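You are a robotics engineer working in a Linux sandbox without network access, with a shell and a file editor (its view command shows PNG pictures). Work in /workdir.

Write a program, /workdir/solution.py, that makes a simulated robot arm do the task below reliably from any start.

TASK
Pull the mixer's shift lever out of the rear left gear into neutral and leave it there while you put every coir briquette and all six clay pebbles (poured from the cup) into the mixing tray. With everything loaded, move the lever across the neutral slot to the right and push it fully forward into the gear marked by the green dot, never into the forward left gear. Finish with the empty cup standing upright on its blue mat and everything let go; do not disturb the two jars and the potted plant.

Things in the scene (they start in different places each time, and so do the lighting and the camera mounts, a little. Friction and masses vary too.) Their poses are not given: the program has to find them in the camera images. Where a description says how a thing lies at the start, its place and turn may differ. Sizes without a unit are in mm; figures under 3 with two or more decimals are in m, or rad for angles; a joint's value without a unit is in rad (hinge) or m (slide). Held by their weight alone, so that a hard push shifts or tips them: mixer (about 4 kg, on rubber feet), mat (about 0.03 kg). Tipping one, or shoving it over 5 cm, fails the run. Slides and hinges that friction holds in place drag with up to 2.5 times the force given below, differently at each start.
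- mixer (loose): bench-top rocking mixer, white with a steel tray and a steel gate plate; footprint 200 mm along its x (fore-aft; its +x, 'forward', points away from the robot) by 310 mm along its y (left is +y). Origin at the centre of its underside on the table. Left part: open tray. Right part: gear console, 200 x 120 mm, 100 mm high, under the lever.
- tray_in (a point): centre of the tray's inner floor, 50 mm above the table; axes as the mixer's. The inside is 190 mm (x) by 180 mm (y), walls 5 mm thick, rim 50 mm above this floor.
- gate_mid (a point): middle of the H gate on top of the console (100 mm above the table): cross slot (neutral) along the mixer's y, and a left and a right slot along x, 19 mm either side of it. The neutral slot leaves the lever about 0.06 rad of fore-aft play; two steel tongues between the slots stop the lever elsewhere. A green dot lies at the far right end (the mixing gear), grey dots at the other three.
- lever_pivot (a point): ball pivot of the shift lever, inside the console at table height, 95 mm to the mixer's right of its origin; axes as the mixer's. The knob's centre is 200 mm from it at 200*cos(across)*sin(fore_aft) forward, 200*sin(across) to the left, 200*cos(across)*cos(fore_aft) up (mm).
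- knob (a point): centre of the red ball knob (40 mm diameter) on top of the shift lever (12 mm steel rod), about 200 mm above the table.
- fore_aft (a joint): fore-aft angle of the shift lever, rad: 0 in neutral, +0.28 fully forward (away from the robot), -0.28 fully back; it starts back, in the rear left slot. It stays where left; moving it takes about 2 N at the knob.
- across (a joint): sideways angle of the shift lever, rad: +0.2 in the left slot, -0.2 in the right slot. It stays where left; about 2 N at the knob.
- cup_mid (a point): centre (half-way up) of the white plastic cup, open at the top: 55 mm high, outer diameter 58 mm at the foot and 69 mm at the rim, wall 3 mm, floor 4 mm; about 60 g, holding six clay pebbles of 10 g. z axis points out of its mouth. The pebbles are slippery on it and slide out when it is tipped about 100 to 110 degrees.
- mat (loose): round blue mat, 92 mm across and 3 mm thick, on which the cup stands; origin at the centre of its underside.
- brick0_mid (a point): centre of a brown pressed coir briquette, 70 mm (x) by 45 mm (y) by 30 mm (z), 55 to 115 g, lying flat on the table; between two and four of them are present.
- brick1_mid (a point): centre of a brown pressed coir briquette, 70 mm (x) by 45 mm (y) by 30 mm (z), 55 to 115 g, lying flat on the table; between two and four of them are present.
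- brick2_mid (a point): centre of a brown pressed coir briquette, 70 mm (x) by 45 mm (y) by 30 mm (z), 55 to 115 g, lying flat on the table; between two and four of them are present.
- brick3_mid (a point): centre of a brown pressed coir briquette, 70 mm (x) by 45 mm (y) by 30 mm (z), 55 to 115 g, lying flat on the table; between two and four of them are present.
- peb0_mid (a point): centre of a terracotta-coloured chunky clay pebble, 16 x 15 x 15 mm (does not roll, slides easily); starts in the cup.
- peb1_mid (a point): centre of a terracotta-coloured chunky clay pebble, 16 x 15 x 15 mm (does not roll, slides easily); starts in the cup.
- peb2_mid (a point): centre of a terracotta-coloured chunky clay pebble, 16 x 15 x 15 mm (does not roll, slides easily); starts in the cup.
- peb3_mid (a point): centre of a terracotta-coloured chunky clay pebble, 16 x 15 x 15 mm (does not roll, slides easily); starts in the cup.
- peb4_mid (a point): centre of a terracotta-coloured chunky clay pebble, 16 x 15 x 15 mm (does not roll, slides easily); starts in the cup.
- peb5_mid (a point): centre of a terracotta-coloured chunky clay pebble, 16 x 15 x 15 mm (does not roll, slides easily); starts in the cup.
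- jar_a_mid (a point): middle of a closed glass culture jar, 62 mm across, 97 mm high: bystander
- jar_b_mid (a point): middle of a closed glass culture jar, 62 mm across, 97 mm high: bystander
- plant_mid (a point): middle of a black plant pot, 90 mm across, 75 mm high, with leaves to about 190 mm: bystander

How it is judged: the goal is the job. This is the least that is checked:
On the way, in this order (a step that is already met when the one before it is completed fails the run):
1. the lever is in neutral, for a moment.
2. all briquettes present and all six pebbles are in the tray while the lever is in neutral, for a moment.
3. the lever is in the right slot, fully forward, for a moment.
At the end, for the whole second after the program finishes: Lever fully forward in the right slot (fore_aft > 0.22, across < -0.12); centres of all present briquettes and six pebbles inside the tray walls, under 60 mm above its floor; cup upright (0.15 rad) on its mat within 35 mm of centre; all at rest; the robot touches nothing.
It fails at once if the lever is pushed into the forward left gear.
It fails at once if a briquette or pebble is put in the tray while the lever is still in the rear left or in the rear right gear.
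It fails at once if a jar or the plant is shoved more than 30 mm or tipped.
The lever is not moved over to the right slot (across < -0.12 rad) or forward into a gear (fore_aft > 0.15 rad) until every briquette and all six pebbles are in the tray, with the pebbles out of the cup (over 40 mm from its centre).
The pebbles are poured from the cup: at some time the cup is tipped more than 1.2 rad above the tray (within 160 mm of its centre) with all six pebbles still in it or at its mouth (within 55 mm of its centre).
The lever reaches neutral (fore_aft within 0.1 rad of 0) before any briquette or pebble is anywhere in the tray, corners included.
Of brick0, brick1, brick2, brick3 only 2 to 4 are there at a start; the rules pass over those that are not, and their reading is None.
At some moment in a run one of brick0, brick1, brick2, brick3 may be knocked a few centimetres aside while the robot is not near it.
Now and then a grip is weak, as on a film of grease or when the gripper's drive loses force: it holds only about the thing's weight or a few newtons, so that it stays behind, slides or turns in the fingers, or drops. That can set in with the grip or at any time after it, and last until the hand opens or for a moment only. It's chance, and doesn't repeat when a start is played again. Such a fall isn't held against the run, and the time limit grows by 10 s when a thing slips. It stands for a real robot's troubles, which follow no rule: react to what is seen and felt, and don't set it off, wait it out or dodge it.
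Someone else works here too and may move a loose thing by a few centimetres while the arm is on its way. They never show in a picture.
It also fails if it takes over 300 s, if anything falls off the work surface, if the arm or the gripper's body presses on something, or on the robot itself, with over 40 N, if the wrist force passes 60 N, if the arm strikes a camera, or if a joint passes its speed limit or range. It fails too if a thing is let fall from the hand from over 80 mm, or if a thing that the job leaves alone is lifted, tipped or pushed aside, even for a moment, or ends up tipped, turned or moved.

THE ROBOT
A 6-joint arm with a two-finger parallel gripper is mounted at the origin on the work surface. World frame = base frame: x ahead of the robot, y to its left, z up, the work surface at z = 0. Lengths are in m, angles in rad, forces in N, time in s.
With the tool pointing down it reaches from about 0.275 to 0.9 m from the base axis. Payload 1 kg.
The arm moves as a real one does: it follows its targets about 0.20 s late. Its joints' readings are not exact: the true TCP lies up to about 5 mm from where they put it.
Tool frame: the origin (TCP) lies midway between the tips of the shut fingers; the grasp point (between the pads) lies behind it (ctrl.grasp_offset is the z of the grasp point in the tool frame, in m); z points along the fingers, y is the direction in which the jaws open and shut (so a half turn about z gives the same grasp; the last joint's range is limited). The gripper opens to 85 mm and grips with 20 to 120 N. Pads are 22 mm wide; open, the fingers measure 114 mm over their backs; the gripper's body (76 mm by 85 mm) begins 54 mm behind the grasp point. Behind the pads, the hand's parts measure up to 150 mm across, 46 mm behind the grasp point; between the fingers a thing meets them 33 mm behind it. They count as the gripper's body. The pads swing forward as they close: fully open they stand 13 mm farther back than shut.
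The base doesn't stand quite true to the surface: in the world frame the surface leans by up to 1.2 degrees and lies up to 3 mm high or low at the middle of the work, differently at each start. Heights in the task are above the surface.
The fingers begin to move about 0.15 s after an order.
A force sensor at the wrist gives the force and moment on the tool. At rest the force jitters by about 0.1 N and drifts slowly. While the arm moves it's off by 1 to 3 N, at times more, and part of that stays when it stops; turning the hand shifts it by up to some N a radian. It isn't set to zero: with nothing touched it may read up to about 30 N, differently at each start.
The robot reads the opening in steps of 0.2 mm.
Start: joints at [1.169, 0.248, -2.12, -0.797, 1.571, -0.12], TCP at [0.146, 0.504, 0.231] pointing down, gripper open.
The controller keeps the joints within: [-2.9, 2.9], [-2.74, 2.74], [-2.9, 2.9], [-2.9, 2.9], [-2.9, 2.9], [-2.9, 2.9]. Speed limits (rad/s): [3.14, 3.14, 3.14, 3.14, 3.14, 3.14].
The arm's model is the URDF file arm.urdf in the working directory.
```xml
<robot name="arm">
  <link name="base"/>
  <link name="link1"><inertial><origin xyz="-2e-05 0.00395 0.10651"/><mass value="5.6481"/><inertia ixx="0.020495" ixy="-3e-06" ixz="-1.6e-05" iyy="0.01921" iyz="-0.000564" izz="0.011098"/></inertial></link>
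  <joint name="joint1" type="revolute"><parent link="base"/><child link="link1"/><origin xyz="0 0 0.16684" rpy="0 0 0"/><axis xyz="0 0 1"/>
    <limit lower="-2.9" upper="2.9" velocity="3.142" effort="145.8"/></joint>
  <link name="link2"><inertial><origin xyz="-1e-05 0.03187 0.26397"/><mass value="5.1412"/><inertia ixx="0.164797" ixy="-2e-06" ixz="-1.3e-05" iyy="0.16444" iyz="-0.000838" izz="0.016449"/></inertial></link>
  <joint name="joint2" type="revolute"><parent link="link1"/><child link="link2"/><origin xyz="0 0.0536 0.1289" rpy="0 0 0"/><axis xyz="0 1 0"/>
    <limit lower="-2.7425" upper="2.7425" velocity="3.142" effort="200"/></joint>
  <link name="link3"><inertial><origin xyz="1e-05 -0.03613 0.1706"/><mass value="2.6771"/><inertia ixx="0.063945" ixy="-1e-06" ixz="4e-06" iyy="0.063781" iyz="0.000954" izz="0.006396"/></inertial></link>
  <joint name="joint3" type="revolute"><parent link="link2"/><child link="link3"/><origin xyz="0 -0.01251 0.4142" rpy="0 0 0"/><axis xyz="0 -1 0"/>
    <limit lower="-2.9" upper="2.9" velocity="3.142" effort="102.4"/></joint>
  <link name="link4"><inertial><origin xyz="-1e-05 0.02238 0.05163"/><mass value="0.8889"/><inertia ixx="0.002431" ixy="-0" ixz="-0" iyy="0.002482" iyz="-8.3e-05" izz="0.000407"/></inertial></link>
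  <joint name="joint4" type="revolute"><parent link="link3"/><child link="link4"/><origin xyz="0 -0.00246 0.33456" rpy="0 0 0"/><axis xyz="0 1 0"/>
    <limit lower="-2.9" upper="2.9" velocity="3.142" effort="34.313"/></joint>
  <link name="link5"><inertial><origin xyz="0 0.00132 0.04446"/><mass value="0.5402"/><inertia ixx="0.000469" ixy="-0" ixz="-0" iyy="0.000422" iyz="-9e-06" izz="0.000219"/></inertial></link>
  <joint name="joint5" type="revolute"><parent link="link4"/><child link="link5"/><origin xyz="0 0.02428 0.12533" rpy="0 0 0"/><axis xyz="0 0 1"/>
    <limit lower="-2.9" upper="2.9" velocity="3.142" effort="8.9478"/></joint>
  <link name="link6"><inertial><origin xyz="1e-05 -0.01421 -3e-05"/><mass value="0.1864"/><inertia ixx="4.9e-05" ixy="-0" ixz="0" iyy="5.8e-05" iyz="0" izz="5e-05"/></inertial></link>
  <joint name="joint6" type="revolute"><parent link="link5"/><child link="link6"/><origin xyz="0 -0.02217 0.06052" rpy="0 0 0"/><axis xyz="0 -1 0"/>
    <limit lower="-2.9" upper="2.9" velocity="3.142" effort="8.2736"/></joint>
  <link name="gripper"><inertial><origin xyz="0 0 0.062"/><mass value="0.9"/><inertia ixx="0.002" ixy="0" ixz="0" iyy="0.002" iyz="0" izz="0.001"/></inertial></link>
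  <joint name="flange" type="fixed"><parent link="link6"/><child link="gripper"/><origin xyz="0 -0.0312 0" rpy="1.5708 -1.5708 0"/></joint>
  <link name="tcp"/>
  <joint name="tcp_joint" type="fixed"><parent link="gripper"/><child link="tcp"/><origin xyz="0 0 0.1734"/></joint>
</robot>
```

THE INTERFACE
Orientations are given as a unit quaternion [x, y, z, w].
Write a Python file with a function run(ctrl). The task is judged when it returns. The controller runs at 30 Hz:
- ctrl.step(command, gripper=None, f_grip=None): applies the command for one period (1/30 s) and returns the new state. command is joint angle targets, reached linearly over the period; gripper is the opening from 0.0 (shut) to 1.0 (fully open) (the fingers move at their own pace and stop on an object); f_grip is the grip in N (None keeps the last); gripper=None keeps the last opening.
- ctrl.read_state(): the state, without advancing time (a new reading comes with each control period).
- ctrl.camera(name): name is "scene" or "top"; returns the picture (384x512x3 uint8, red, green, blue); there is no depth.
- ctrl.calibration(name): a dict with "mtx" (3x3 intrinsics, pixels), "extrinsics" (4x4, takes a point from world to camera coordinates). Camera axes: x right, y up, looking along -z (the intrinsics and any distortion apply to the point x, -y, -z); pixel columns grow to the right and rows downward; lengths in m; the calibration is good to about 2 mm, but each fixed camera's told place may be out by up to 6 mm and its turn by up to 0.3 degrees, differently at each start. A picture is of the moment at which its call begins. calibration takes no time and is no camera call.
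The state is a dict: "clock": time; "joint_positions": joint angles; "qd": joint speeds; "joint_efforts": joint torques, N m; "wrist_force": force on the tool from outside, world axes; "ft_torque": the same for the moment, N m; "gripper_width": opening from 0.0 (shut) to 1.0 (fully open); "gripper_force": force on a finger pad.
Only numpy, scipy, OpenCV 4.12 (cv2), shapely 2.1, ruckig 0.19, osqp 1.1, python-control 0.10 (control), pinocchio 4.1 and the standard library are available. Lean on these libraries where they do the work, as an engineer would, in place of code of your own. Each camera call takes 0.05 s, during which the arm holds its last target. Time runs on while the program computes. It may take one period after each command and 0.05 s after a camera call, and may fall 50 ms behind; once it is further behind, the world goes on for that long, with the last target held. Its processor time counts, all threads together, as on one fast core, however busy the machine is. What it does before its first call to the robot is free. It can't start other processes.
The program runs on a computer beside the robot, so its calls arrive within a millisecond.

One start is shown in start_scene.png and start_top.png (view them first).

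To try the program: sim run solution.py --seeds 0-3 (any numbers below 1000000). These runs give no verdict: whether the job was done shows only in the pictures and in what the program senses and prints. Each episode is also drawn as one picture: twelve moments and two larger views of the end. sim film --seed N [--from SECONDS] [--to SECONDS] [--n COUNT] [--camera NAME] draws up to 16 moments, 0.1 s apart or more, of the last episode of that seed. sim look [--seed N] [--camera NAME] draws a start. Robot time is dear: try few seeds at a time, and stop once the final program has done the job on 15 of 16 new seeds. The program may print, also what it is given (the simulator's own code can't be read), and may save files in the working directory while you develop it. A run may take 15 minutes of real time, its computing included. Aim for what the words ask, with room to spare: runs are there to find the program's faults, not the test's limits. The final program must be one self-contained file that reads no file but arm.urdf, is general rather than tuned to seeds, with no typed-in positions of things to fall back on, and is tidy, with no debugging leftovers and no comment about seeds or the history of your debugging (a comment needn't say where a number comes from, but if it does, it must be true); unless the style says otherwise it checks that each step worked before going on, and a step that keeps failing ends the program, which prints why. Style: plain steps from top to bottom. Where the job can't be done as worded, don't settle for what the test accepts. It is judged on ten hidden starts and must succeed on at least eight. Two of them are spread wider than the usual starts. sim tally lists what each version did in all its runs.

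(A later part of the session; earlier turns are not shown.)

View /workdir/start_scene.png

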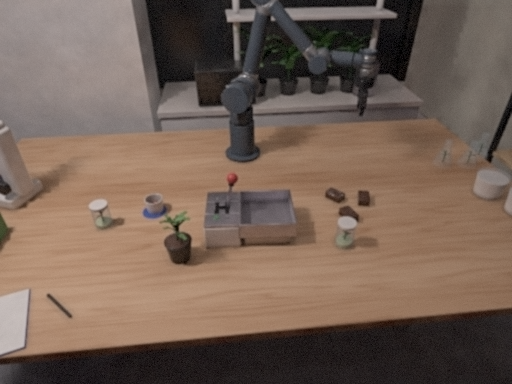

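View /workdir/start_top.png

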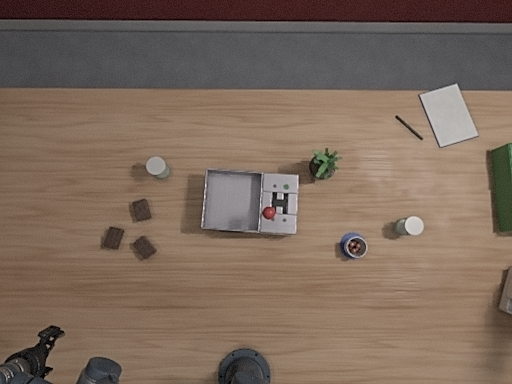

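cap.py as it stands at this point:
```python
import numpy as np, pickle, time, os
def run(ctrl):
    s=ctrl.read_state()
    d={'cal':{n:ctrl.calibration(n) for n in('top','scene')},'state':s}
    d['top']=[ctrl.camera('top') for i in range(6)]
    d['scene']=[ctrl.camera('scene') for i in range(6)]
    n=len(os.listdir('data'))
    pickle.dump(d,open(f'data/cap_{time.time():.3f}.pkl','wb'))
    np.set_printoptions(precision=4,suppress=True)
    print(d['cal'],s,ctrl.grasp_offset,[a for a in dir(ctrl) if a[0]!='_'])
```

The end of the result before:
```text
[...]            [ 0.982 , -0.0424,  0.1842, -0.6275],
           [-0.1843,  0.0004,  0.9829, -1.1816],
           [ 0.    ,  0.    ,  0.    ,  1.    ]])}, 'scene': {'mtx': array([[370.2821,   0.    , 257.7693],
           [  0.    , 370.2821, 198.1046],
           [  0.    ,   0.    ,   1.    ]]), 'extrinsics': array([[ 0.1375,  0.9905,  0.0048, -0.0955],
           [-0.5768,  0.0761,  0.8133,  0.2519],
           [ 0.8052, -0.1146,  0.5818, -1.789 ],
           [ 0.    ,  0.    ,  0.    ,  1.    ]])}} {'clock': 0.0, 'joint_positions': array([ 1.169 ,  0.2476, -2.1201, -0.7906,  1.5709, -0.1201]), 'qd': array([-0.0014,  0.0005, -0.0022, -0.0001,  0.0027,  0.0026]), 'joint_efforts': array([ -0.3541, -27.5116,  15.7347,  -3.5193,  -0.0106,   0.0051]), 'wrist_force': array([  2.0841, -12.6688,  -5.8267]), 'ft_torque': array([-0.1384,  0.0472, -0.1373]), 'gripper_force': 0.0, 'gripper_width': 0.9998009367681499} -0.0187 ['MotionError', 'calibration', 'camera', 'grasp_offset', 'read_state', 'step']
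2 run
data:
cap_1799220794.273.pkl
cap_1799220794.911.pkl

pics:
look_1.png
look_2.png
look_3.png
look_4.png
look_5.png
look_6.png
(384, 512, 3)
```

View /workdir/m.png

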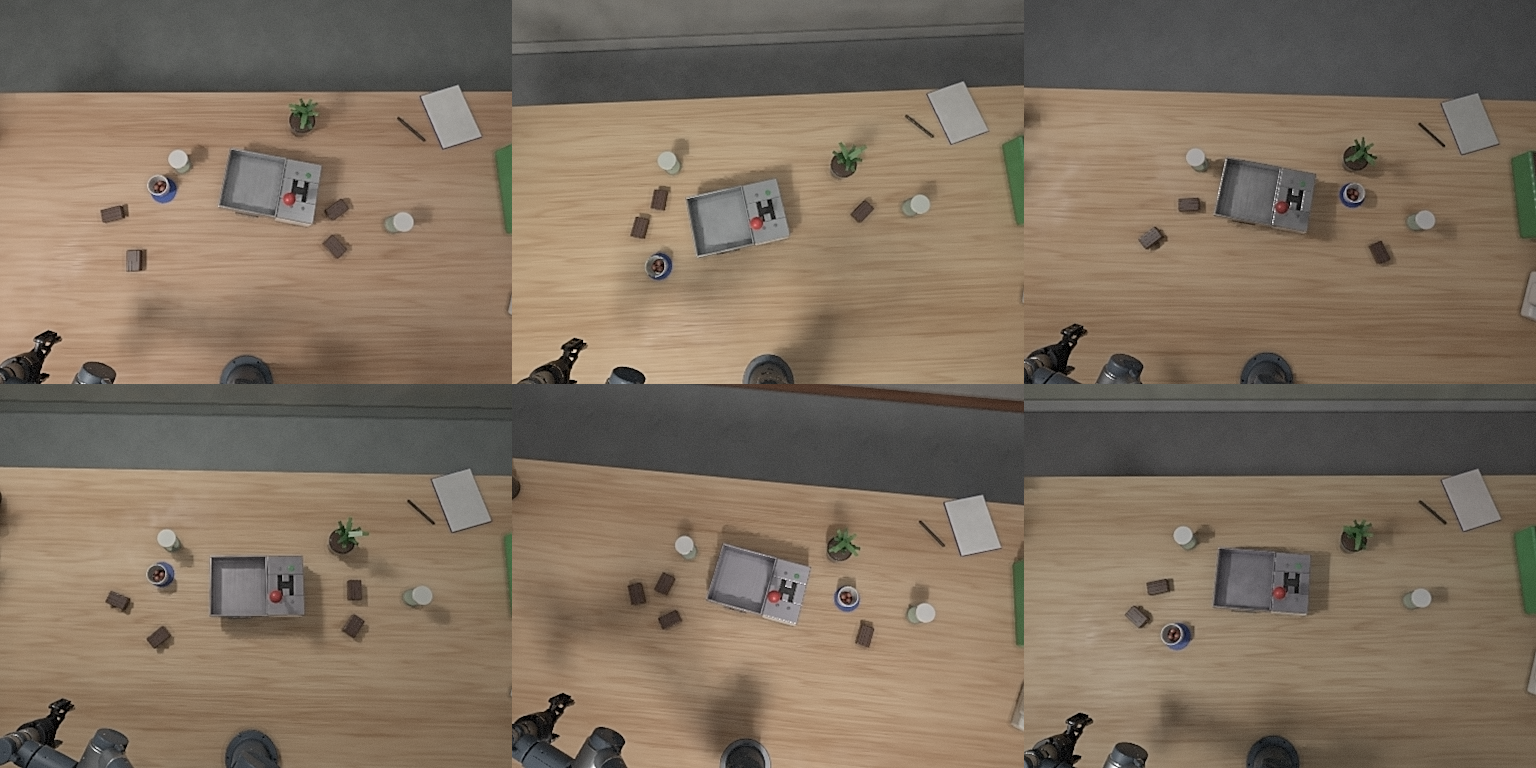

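```bash
cd /workdir; sed -i '/print(/d; s/range(6)/range(4)/g' cap.py; sim run cap.py --seeds 2-29 | grep -c ran; ls data | wc -l
cat > load.py <<'E'
import pickle,glob,numpy as np
def load():
    return [pickle.load(open(f,'rb')) for f in sorted(glob.glob('data/cap_*.pkl'))]
E
python -c "
from load import *
import cv2
D=load()
out=[]
for d in D[:4]:
  t=np.mean(d['top'],0).astype(np.uint8); s=np.mean(d['scene'],0).astype(np.uint8)
  print(np.std(d['top'],0).mean())
  out.append(np.hstack([cv2.resize(t[95:285,90:440],None,fx=2.6,fy=2.6,interpolation=cv2.INTER_CUBIC),cv2.resize(s[130:320,70:420],None,fx=2.6,fy=2.6,interpolation=cv2.INTER_CUBIC)]))
cv2.imwrite('m.png',np.vstack(out[:3])[...,::-1])
"
```

View /workdir/m.png

```text
28
30
1.8070436899473776
1.865463195782939
1.9050178381090943
1.7797628758929287
```

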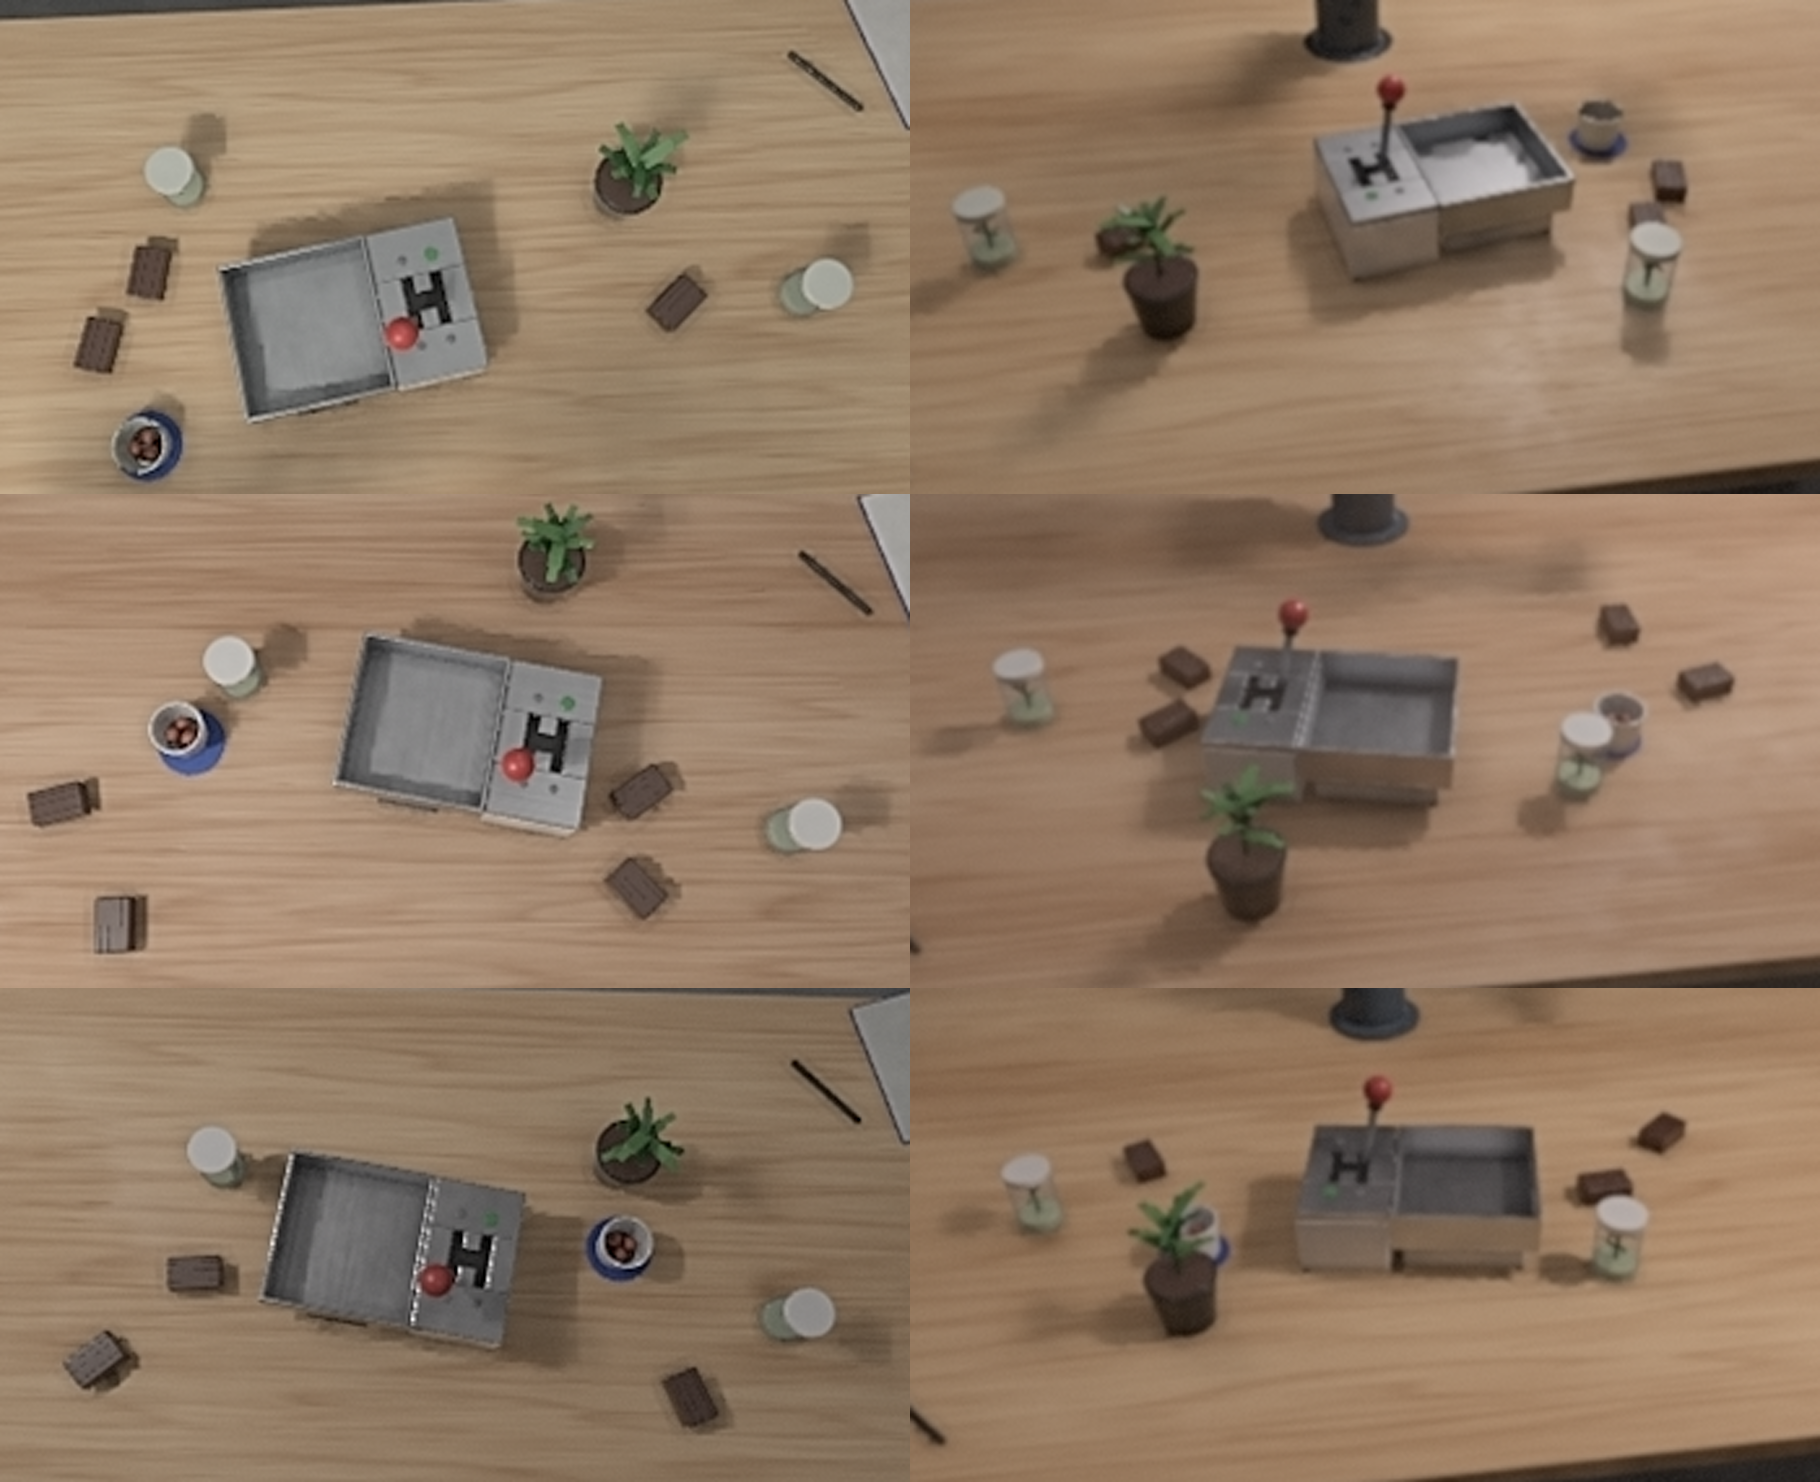

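```bash
cd /workdir; cat >> load.py <<'E'
import cv2
def proj(cal,P):
    P=np.asarray(P,float);E=cal['extrinsics'];c=P@E[:3,:3].T+E[:3,3]
    c=c*[1,-1,-1];u=c@cal['mtx'].T
    return u[...,:2]/u[...,2:]
def rect(cal,img,z,res=.002,x=(.15,.95),y=(-.7,.7)):
    X,Y=np.meshgrid(np.arange(x[1],x[0],-res),np.arange(y[1],y[0],-res),indexing='ij')
    u=proj(cal,np.stack([X,Y,X*0+z],-1)).astype(np.float32)
    return cv2.remap(img,u[...,0],u[...,1],cv2.INTER_CUBIC)
E
python -c "
from load import *
D=load()
o=[rect(d['cal']['top'],np.mean(d['top'],0).astype(np.uint8),.03,res=.0033) for d in D]
o+=[o[0]*0]*2
cv2.imwrite('m.png',np.vstack([np.hstack(o[i*4:i*4+4]) for i in range(8)])[...,::-1])
for d in D[:8]:
  for n in ('top','scene'): print(np.linalg.inv(d['cal'][n]['extrinsics'])[:3,3].round(3),end=' ')
  print()
"
```

View /workdir/m.png

```text
[0.4   0.002 1.277] [ 1.599 -0.13   0.836] 
[ 0.396 -0.024  1.255] [ 1.582 -0.119  0.892] 
[0.385 0.    1.278] [ 1.598 -0.115  0.878] 
[ 0.378 -0.006  1.273] [ 1.583 -0.123  0.895] 
[ 0.395 -0.008  1.283] [ 1.609 -0.09   0.869] 
[ 0.389 -0.009  1.264] [ 1.589 -0.136  0.874] 
[ 0.434 -0.018  1.272] [ 1.596 -0.118  0.872] 
[0.419 0.012 1.271] [ 1.621 -0.108  0.845]
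```

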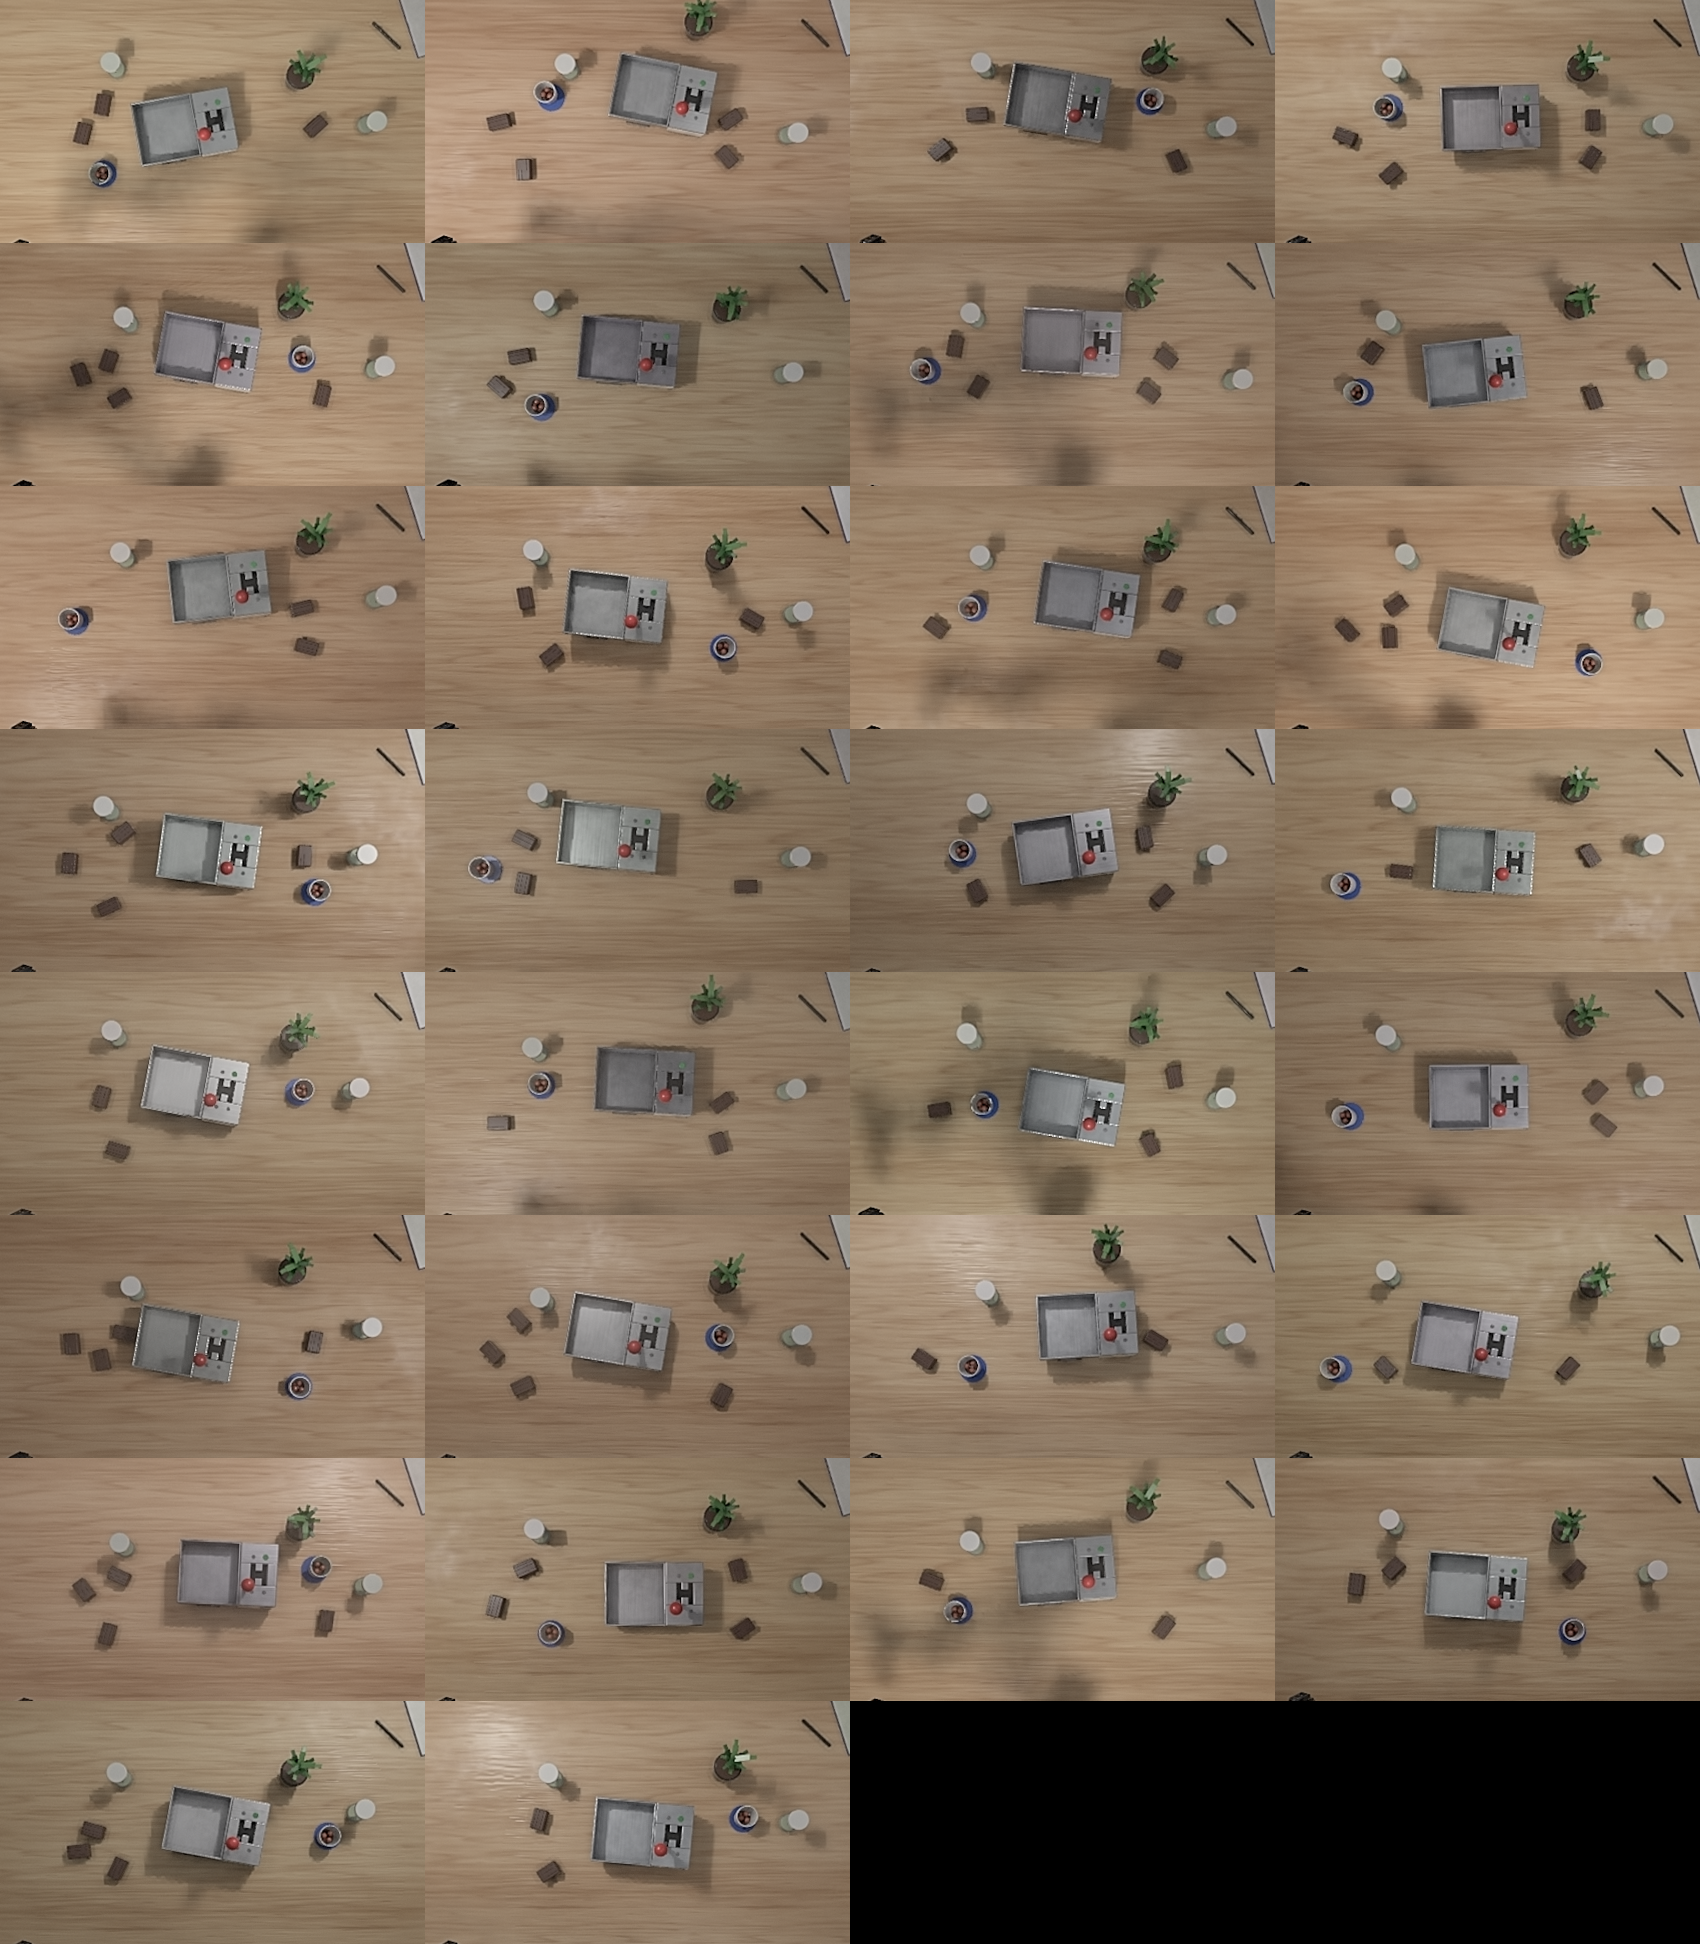

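```bash
cd /workdir; python -c "
from load import *
D=load()
o=[]
for k in (1,19,20,22,24,13,29):
  t=np.mean(D[k]['top'],0).astype(np.float32)[120:280,90:430]
  L=np.log(cv2.GaussianBlur(t,(0,0),.7)+4)
  f=lambda a,lo,hi:np.repeat((np.clip((a-lo)/(hi-lo),0,1)*255)[...,None],3,2)
  o.append(np.hstack([np.clip(t*1.3,0,255),f(L[...,1]-L[...,2],-.1,.4),f(L[...,0]-L[...,1],-.1,.4)]))
cv2.imwrite('m.png',cv2.resize(np.vstack(o).astype(np.uint8),None,fx=1.8,fy=1.8,interpolation=cv2.INTER_NEAREST)[...,::-1])
"
```

View /workdir/m.png

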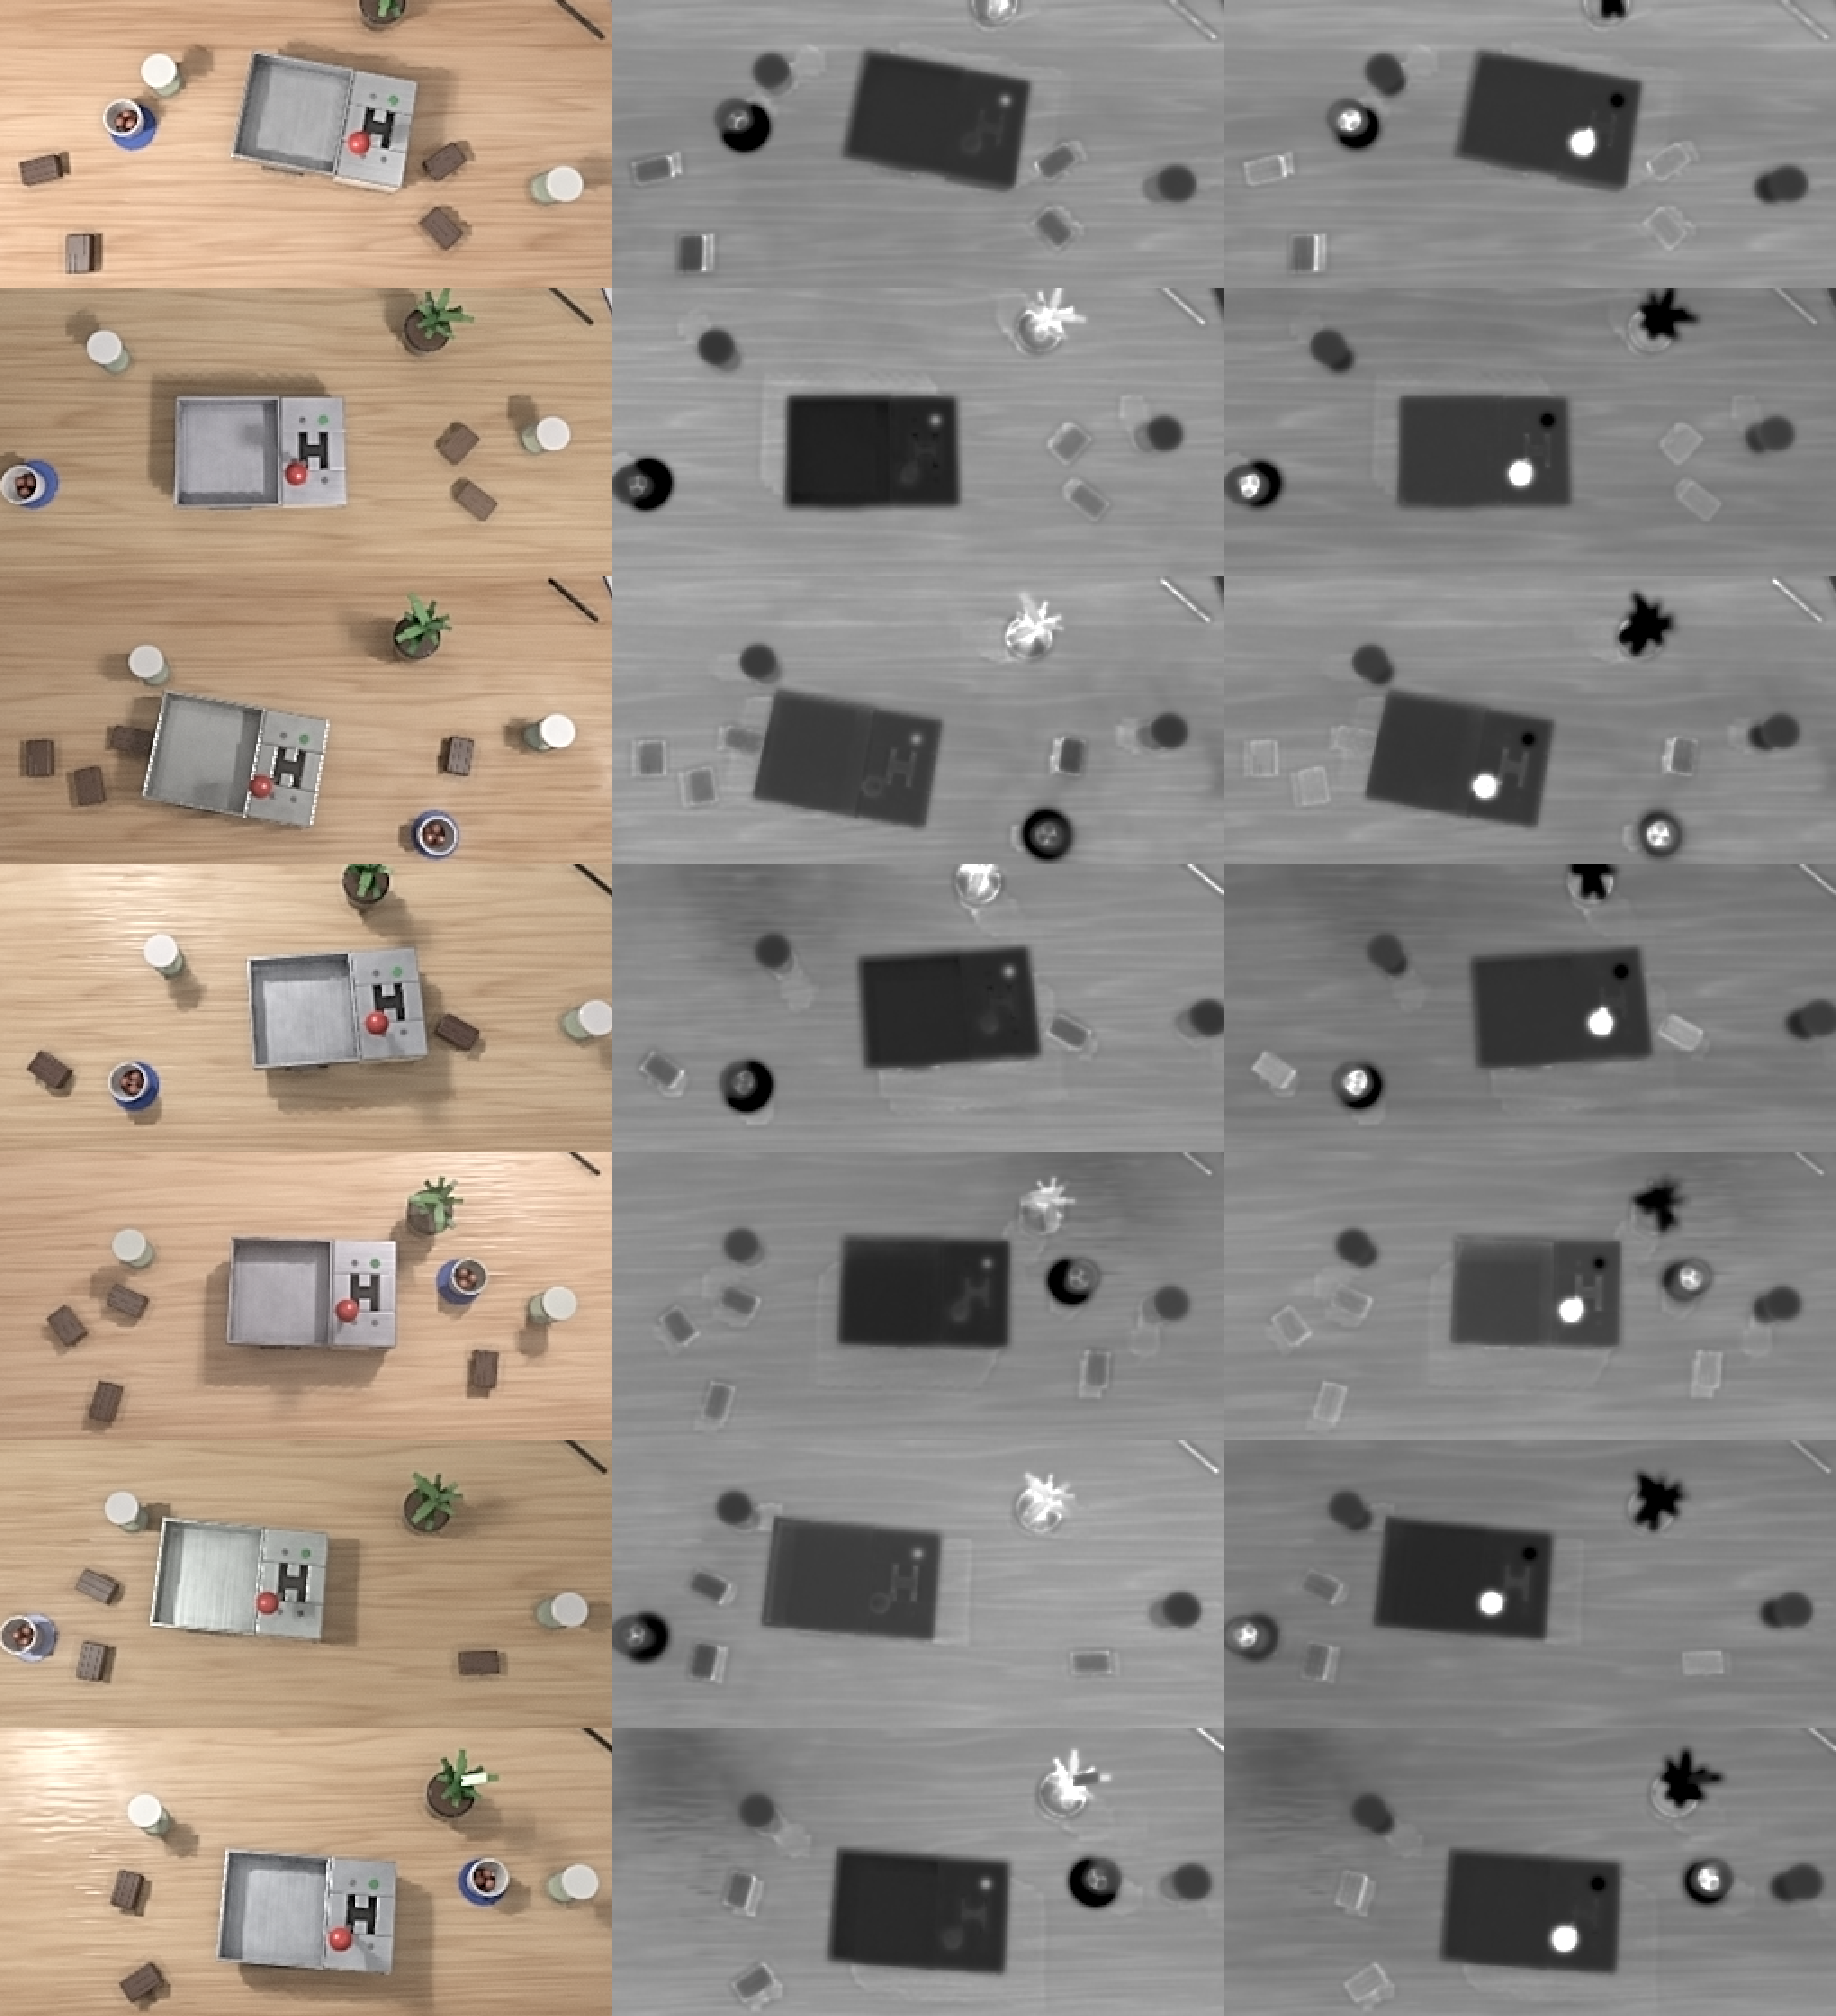

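```bash
cd /workdir; python -c "
from load import *
D=load()
o=[]
for k in (1,19,20,22,24,13,27):
  t=np.mean(D[k]['top'],0).astype(np.float32)[120:280,90:430]
  b=cv2.GaussianBlur(t,(0,0),.7)
  f=lambda a,lo,hi:np.repeat((np.clip((a-lo)/(hi-lo),0,1)*255)[...,None],3,2)
  R,G,B=b.transpose(2,0,1)
  Y=cv2.GaussianBlur(t.mean(2),(0,0),1.5)
  o.append(np.hstack([np.clip(t*1.3,0,255),f((G-B)/np.maximum(R-B,4),0.1,.8),f((G-B)/Y,0,.35)]))
cv2.imwrite('m.png',cv2.resize(np.vstack(o).astype(np.uint8),None,fx=1.8,fy=1.8,interpolation=cv2.INTER_NEAREST)[...,::-1])
t=np.mean(D[20]['top'],0)
np.set_printoptions(linewidth=200)
print(t[202,150:190].T.round().astype(int))
t=np.mean(D[1]['top'],0)
print(t[260,120:152].T.round().astype(int))
"
```

View /workdir/m.png

```text
[[128 130 125 126 108 102 107 109 112 109 102  97  90  86  86  86  88  86  87  88  89  92  88  85  84  76  60 180 138  86  84  90 104 110 114 115 118 122 122 124]
 [109 112 106 108  91  85  91  92  96  93  87  82  76  72  72  71  74  72  73  74  75  77  74  71  72  65  52 174 134  84  83  89 104 110 113 114 117 122 121 124]
 [ 90  94  90  92  76  70  77  79  82  80  73  69  62  59  59  58  61  59  60  60  61  64  60  58  59  54  43 168 130  81  80  87 101 107 110 112 114 118 119 122]]
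[[166 168 160 160 161 164 132 128 126 128 131 124 128 130 131 132 102 122 137  90  49  44  71  86  85  83 120 168 178 175 173 174]
 [135 136 129 130 133 139 110 110 110 115 118 112 116 118 119 120  90 109 122  74  33  27  54  68  66  62  96 141 149 145 143 143]
 [109 111 105 107 111 120  95  98 102 108 112 106 110 112 113 115  84 103 116  67  24  17  43  55  51  45  77 120 126 121 118 118]]
```

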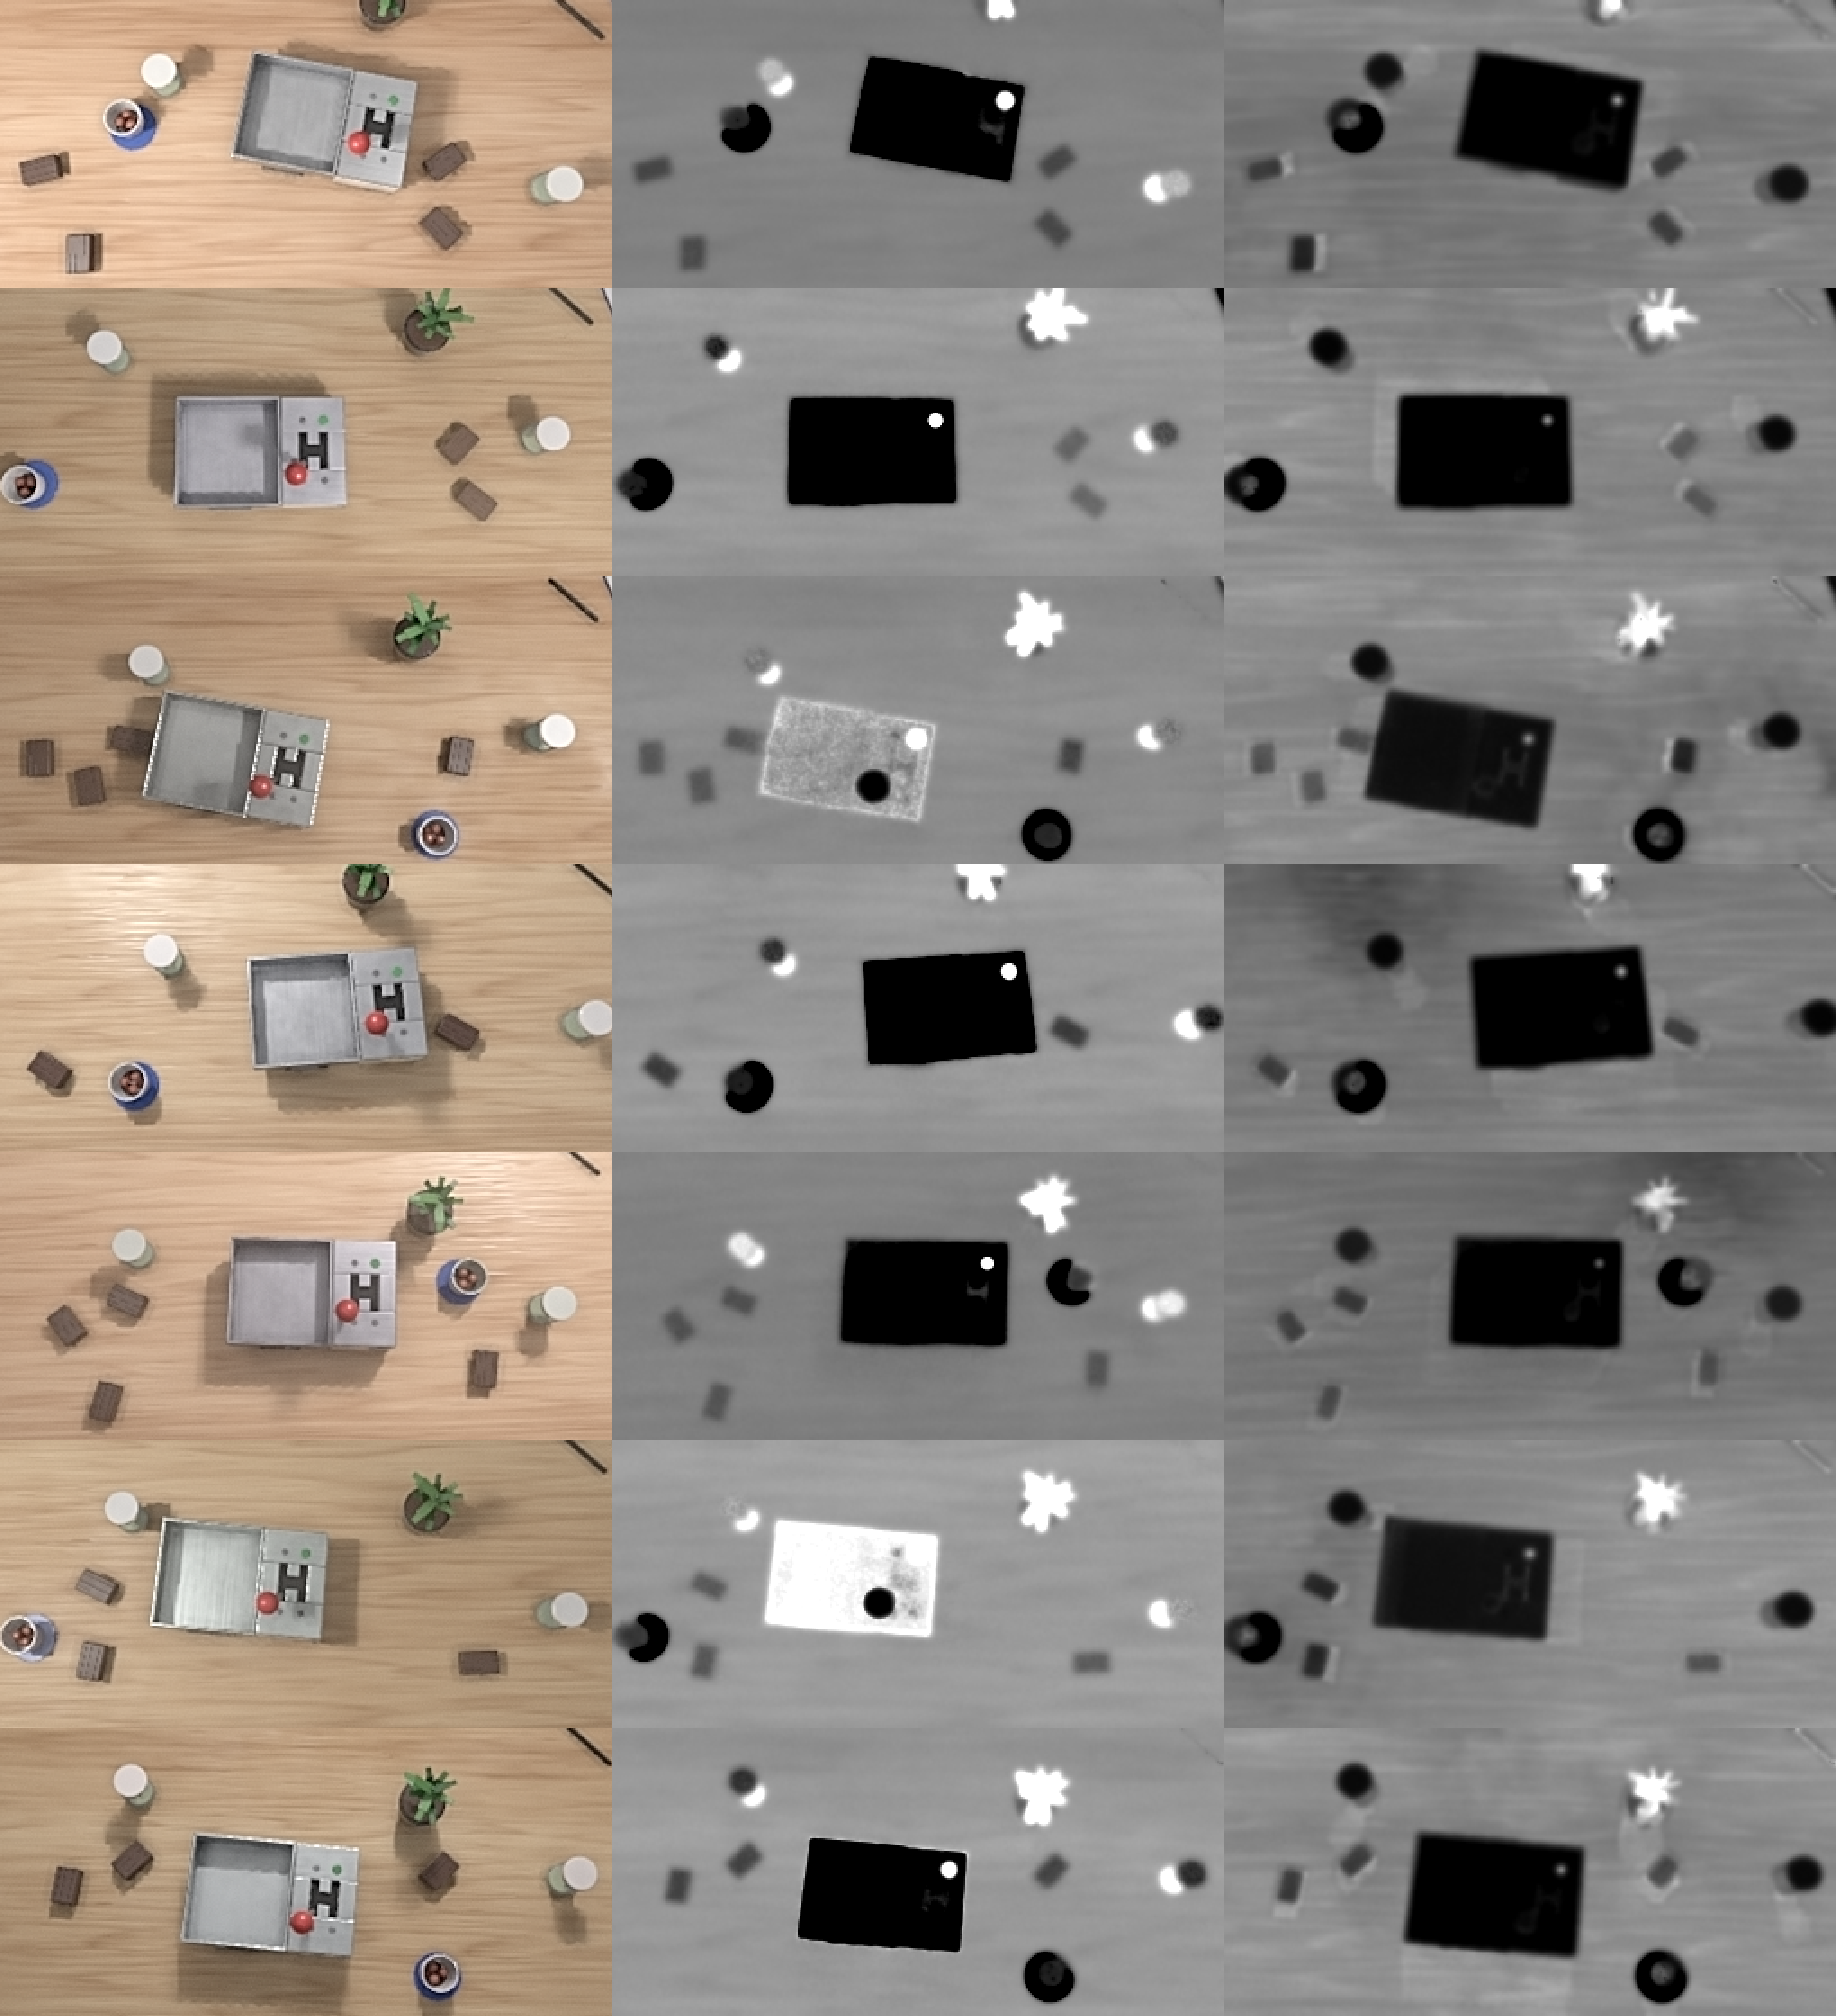

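```bash
cd /workdir; cat > exp1.py <<'E'
import numpy as np, pickle, pinocchio as pin
from scipy.spatial.transform import Rotation as Rot
M=pin.buildModelFromUrdf('arm.urdf');Dt=M.createData();F=M.getFrameId('tcp')
def fk(q):
    pin.framesForwardKinematics(M,Dt,q);return Dt.oMf[F].copy()
def ik(T,q):
    q=q.copy()
    for i in range(50):
        e=pin.log6(fk(q).actInv(T)).vector
        if np.abs(e).max()<1e-6:break
        J=pin.computeFrameJacobian(M,Dt,q,F);q+=np.linalg.solve(J,e)
    return q
def pose(p,az,tilt):
    return pin.SE3((Rot.from_euler('z',az)*Rot.from_euler('y',np.pi-tilt)).as_matrix(),np.array(p,float))
def run(c):
    np.set_printoptions(precision=4,suppress=True)
    q=np.array(c.read_state()['joint_positions']);log=[];pics=[]
    print(fk(q))
    def step(qq,**k):
        s=c.step(qq,**k);log.append(np.r_[s['clock'],fk(qq).translation,fk(np.array(s['joint_positions'])).translation,s['wrist_force'],s['gripper_width'],s['gripper_force'],s['ft_torque']]);return s
    def go(T,t):
        nonlocal q
        T0=fk(q);n=int(t*30)
        w=pin.log3(T0.rotation.T@T.rotation)
        for i in range(1,n+1):
            u=i/n;u=u**3*(10-15*u+6*u*u)
            q=ik(pin.SE3(T0.rotation@pin.exp3(w*u),T0.translation*(1-u)+T.translation*u),q);step(q)
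    def wait(t,**k):
        for i in range(int(t*30)):s=step(q,**k)
        return s
    def snap():
        wait(.5)
        pics.append(dict(q=np.array(c.read_state()['joint_positions']),top=np.mean([c.camera('top') for i in range(3)],0),scene=c.camera('scene')));print(q)
    snap()
    wait(1,gripper=0.,f_grip=30)
    T=fk(q);az0=np.arctan2(-T.rotation[0,1],T.rotation[1,1]);print(az0)
    go(pose([.2,.45,.03],az0,0),1.5)
    f0=wait(.5)['wrist_force'][2];z=.03
    while z>-.02:
        z-=.015/30;q=ik(pose([.2,.45,z],az0,0),q)
        if step(q)['wrist_force'][2]-f0>4:break
    wait(.6)
    go(pose([.2,.45,.25],az0,0),1.2)
    go(pose([.4,.3,.25],az0,0),1.2);snap()
    go(pose([.42,.3,.2],az0,0),.6)
    print(q)
    go(pose([.42,.3,.2],np.sign(np.sin(az0))*2.2 ,0),1.5)
    go(pose([.42,.3,.2],np.sign(np.sin(az0))*2.2,-1.2*np.sign(np.sin(az0))),2);snap()
    wait(.6,gripper=1.);snap()
    go(pose([.42,.3,.2],np.sign(np.sin(az0))*2.2,1.4*np.sign(np.sin(az0))),3);snap()
    wait(.6,gripper=0.);snap()
    pickle.dump((np.array(log),pics,{n:c.calibration(n) for n in('top','scene')}),open('exp1.pkl','wb'))
E
python -c "
from exp1 import *
T=fk(np.array([1.169, 0.248, -2.12, -0.797, 1.571, -0.12]));print(T)
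for i in range(1,7):print(Dt.oMi[i].translation)"
```

```text
  R =
    0.278085     0.960556 -0.000270632
    0.960556    -0.278085  -0.00010678
-0.000177827 -0.000230263           -1
  p = 0.145898 0.504345 0.231114

[0.      0.      0.16684]
[-0.0493313   0.02096147  0.29574   ]
[0.00194345 0.10964388 0.69726767]
[0.09562474 0.32382556 0.45792175]
[0.12229148 0.44866951 0.45789623]
[0.14595325 0.5043673  0.4357139 ]
```

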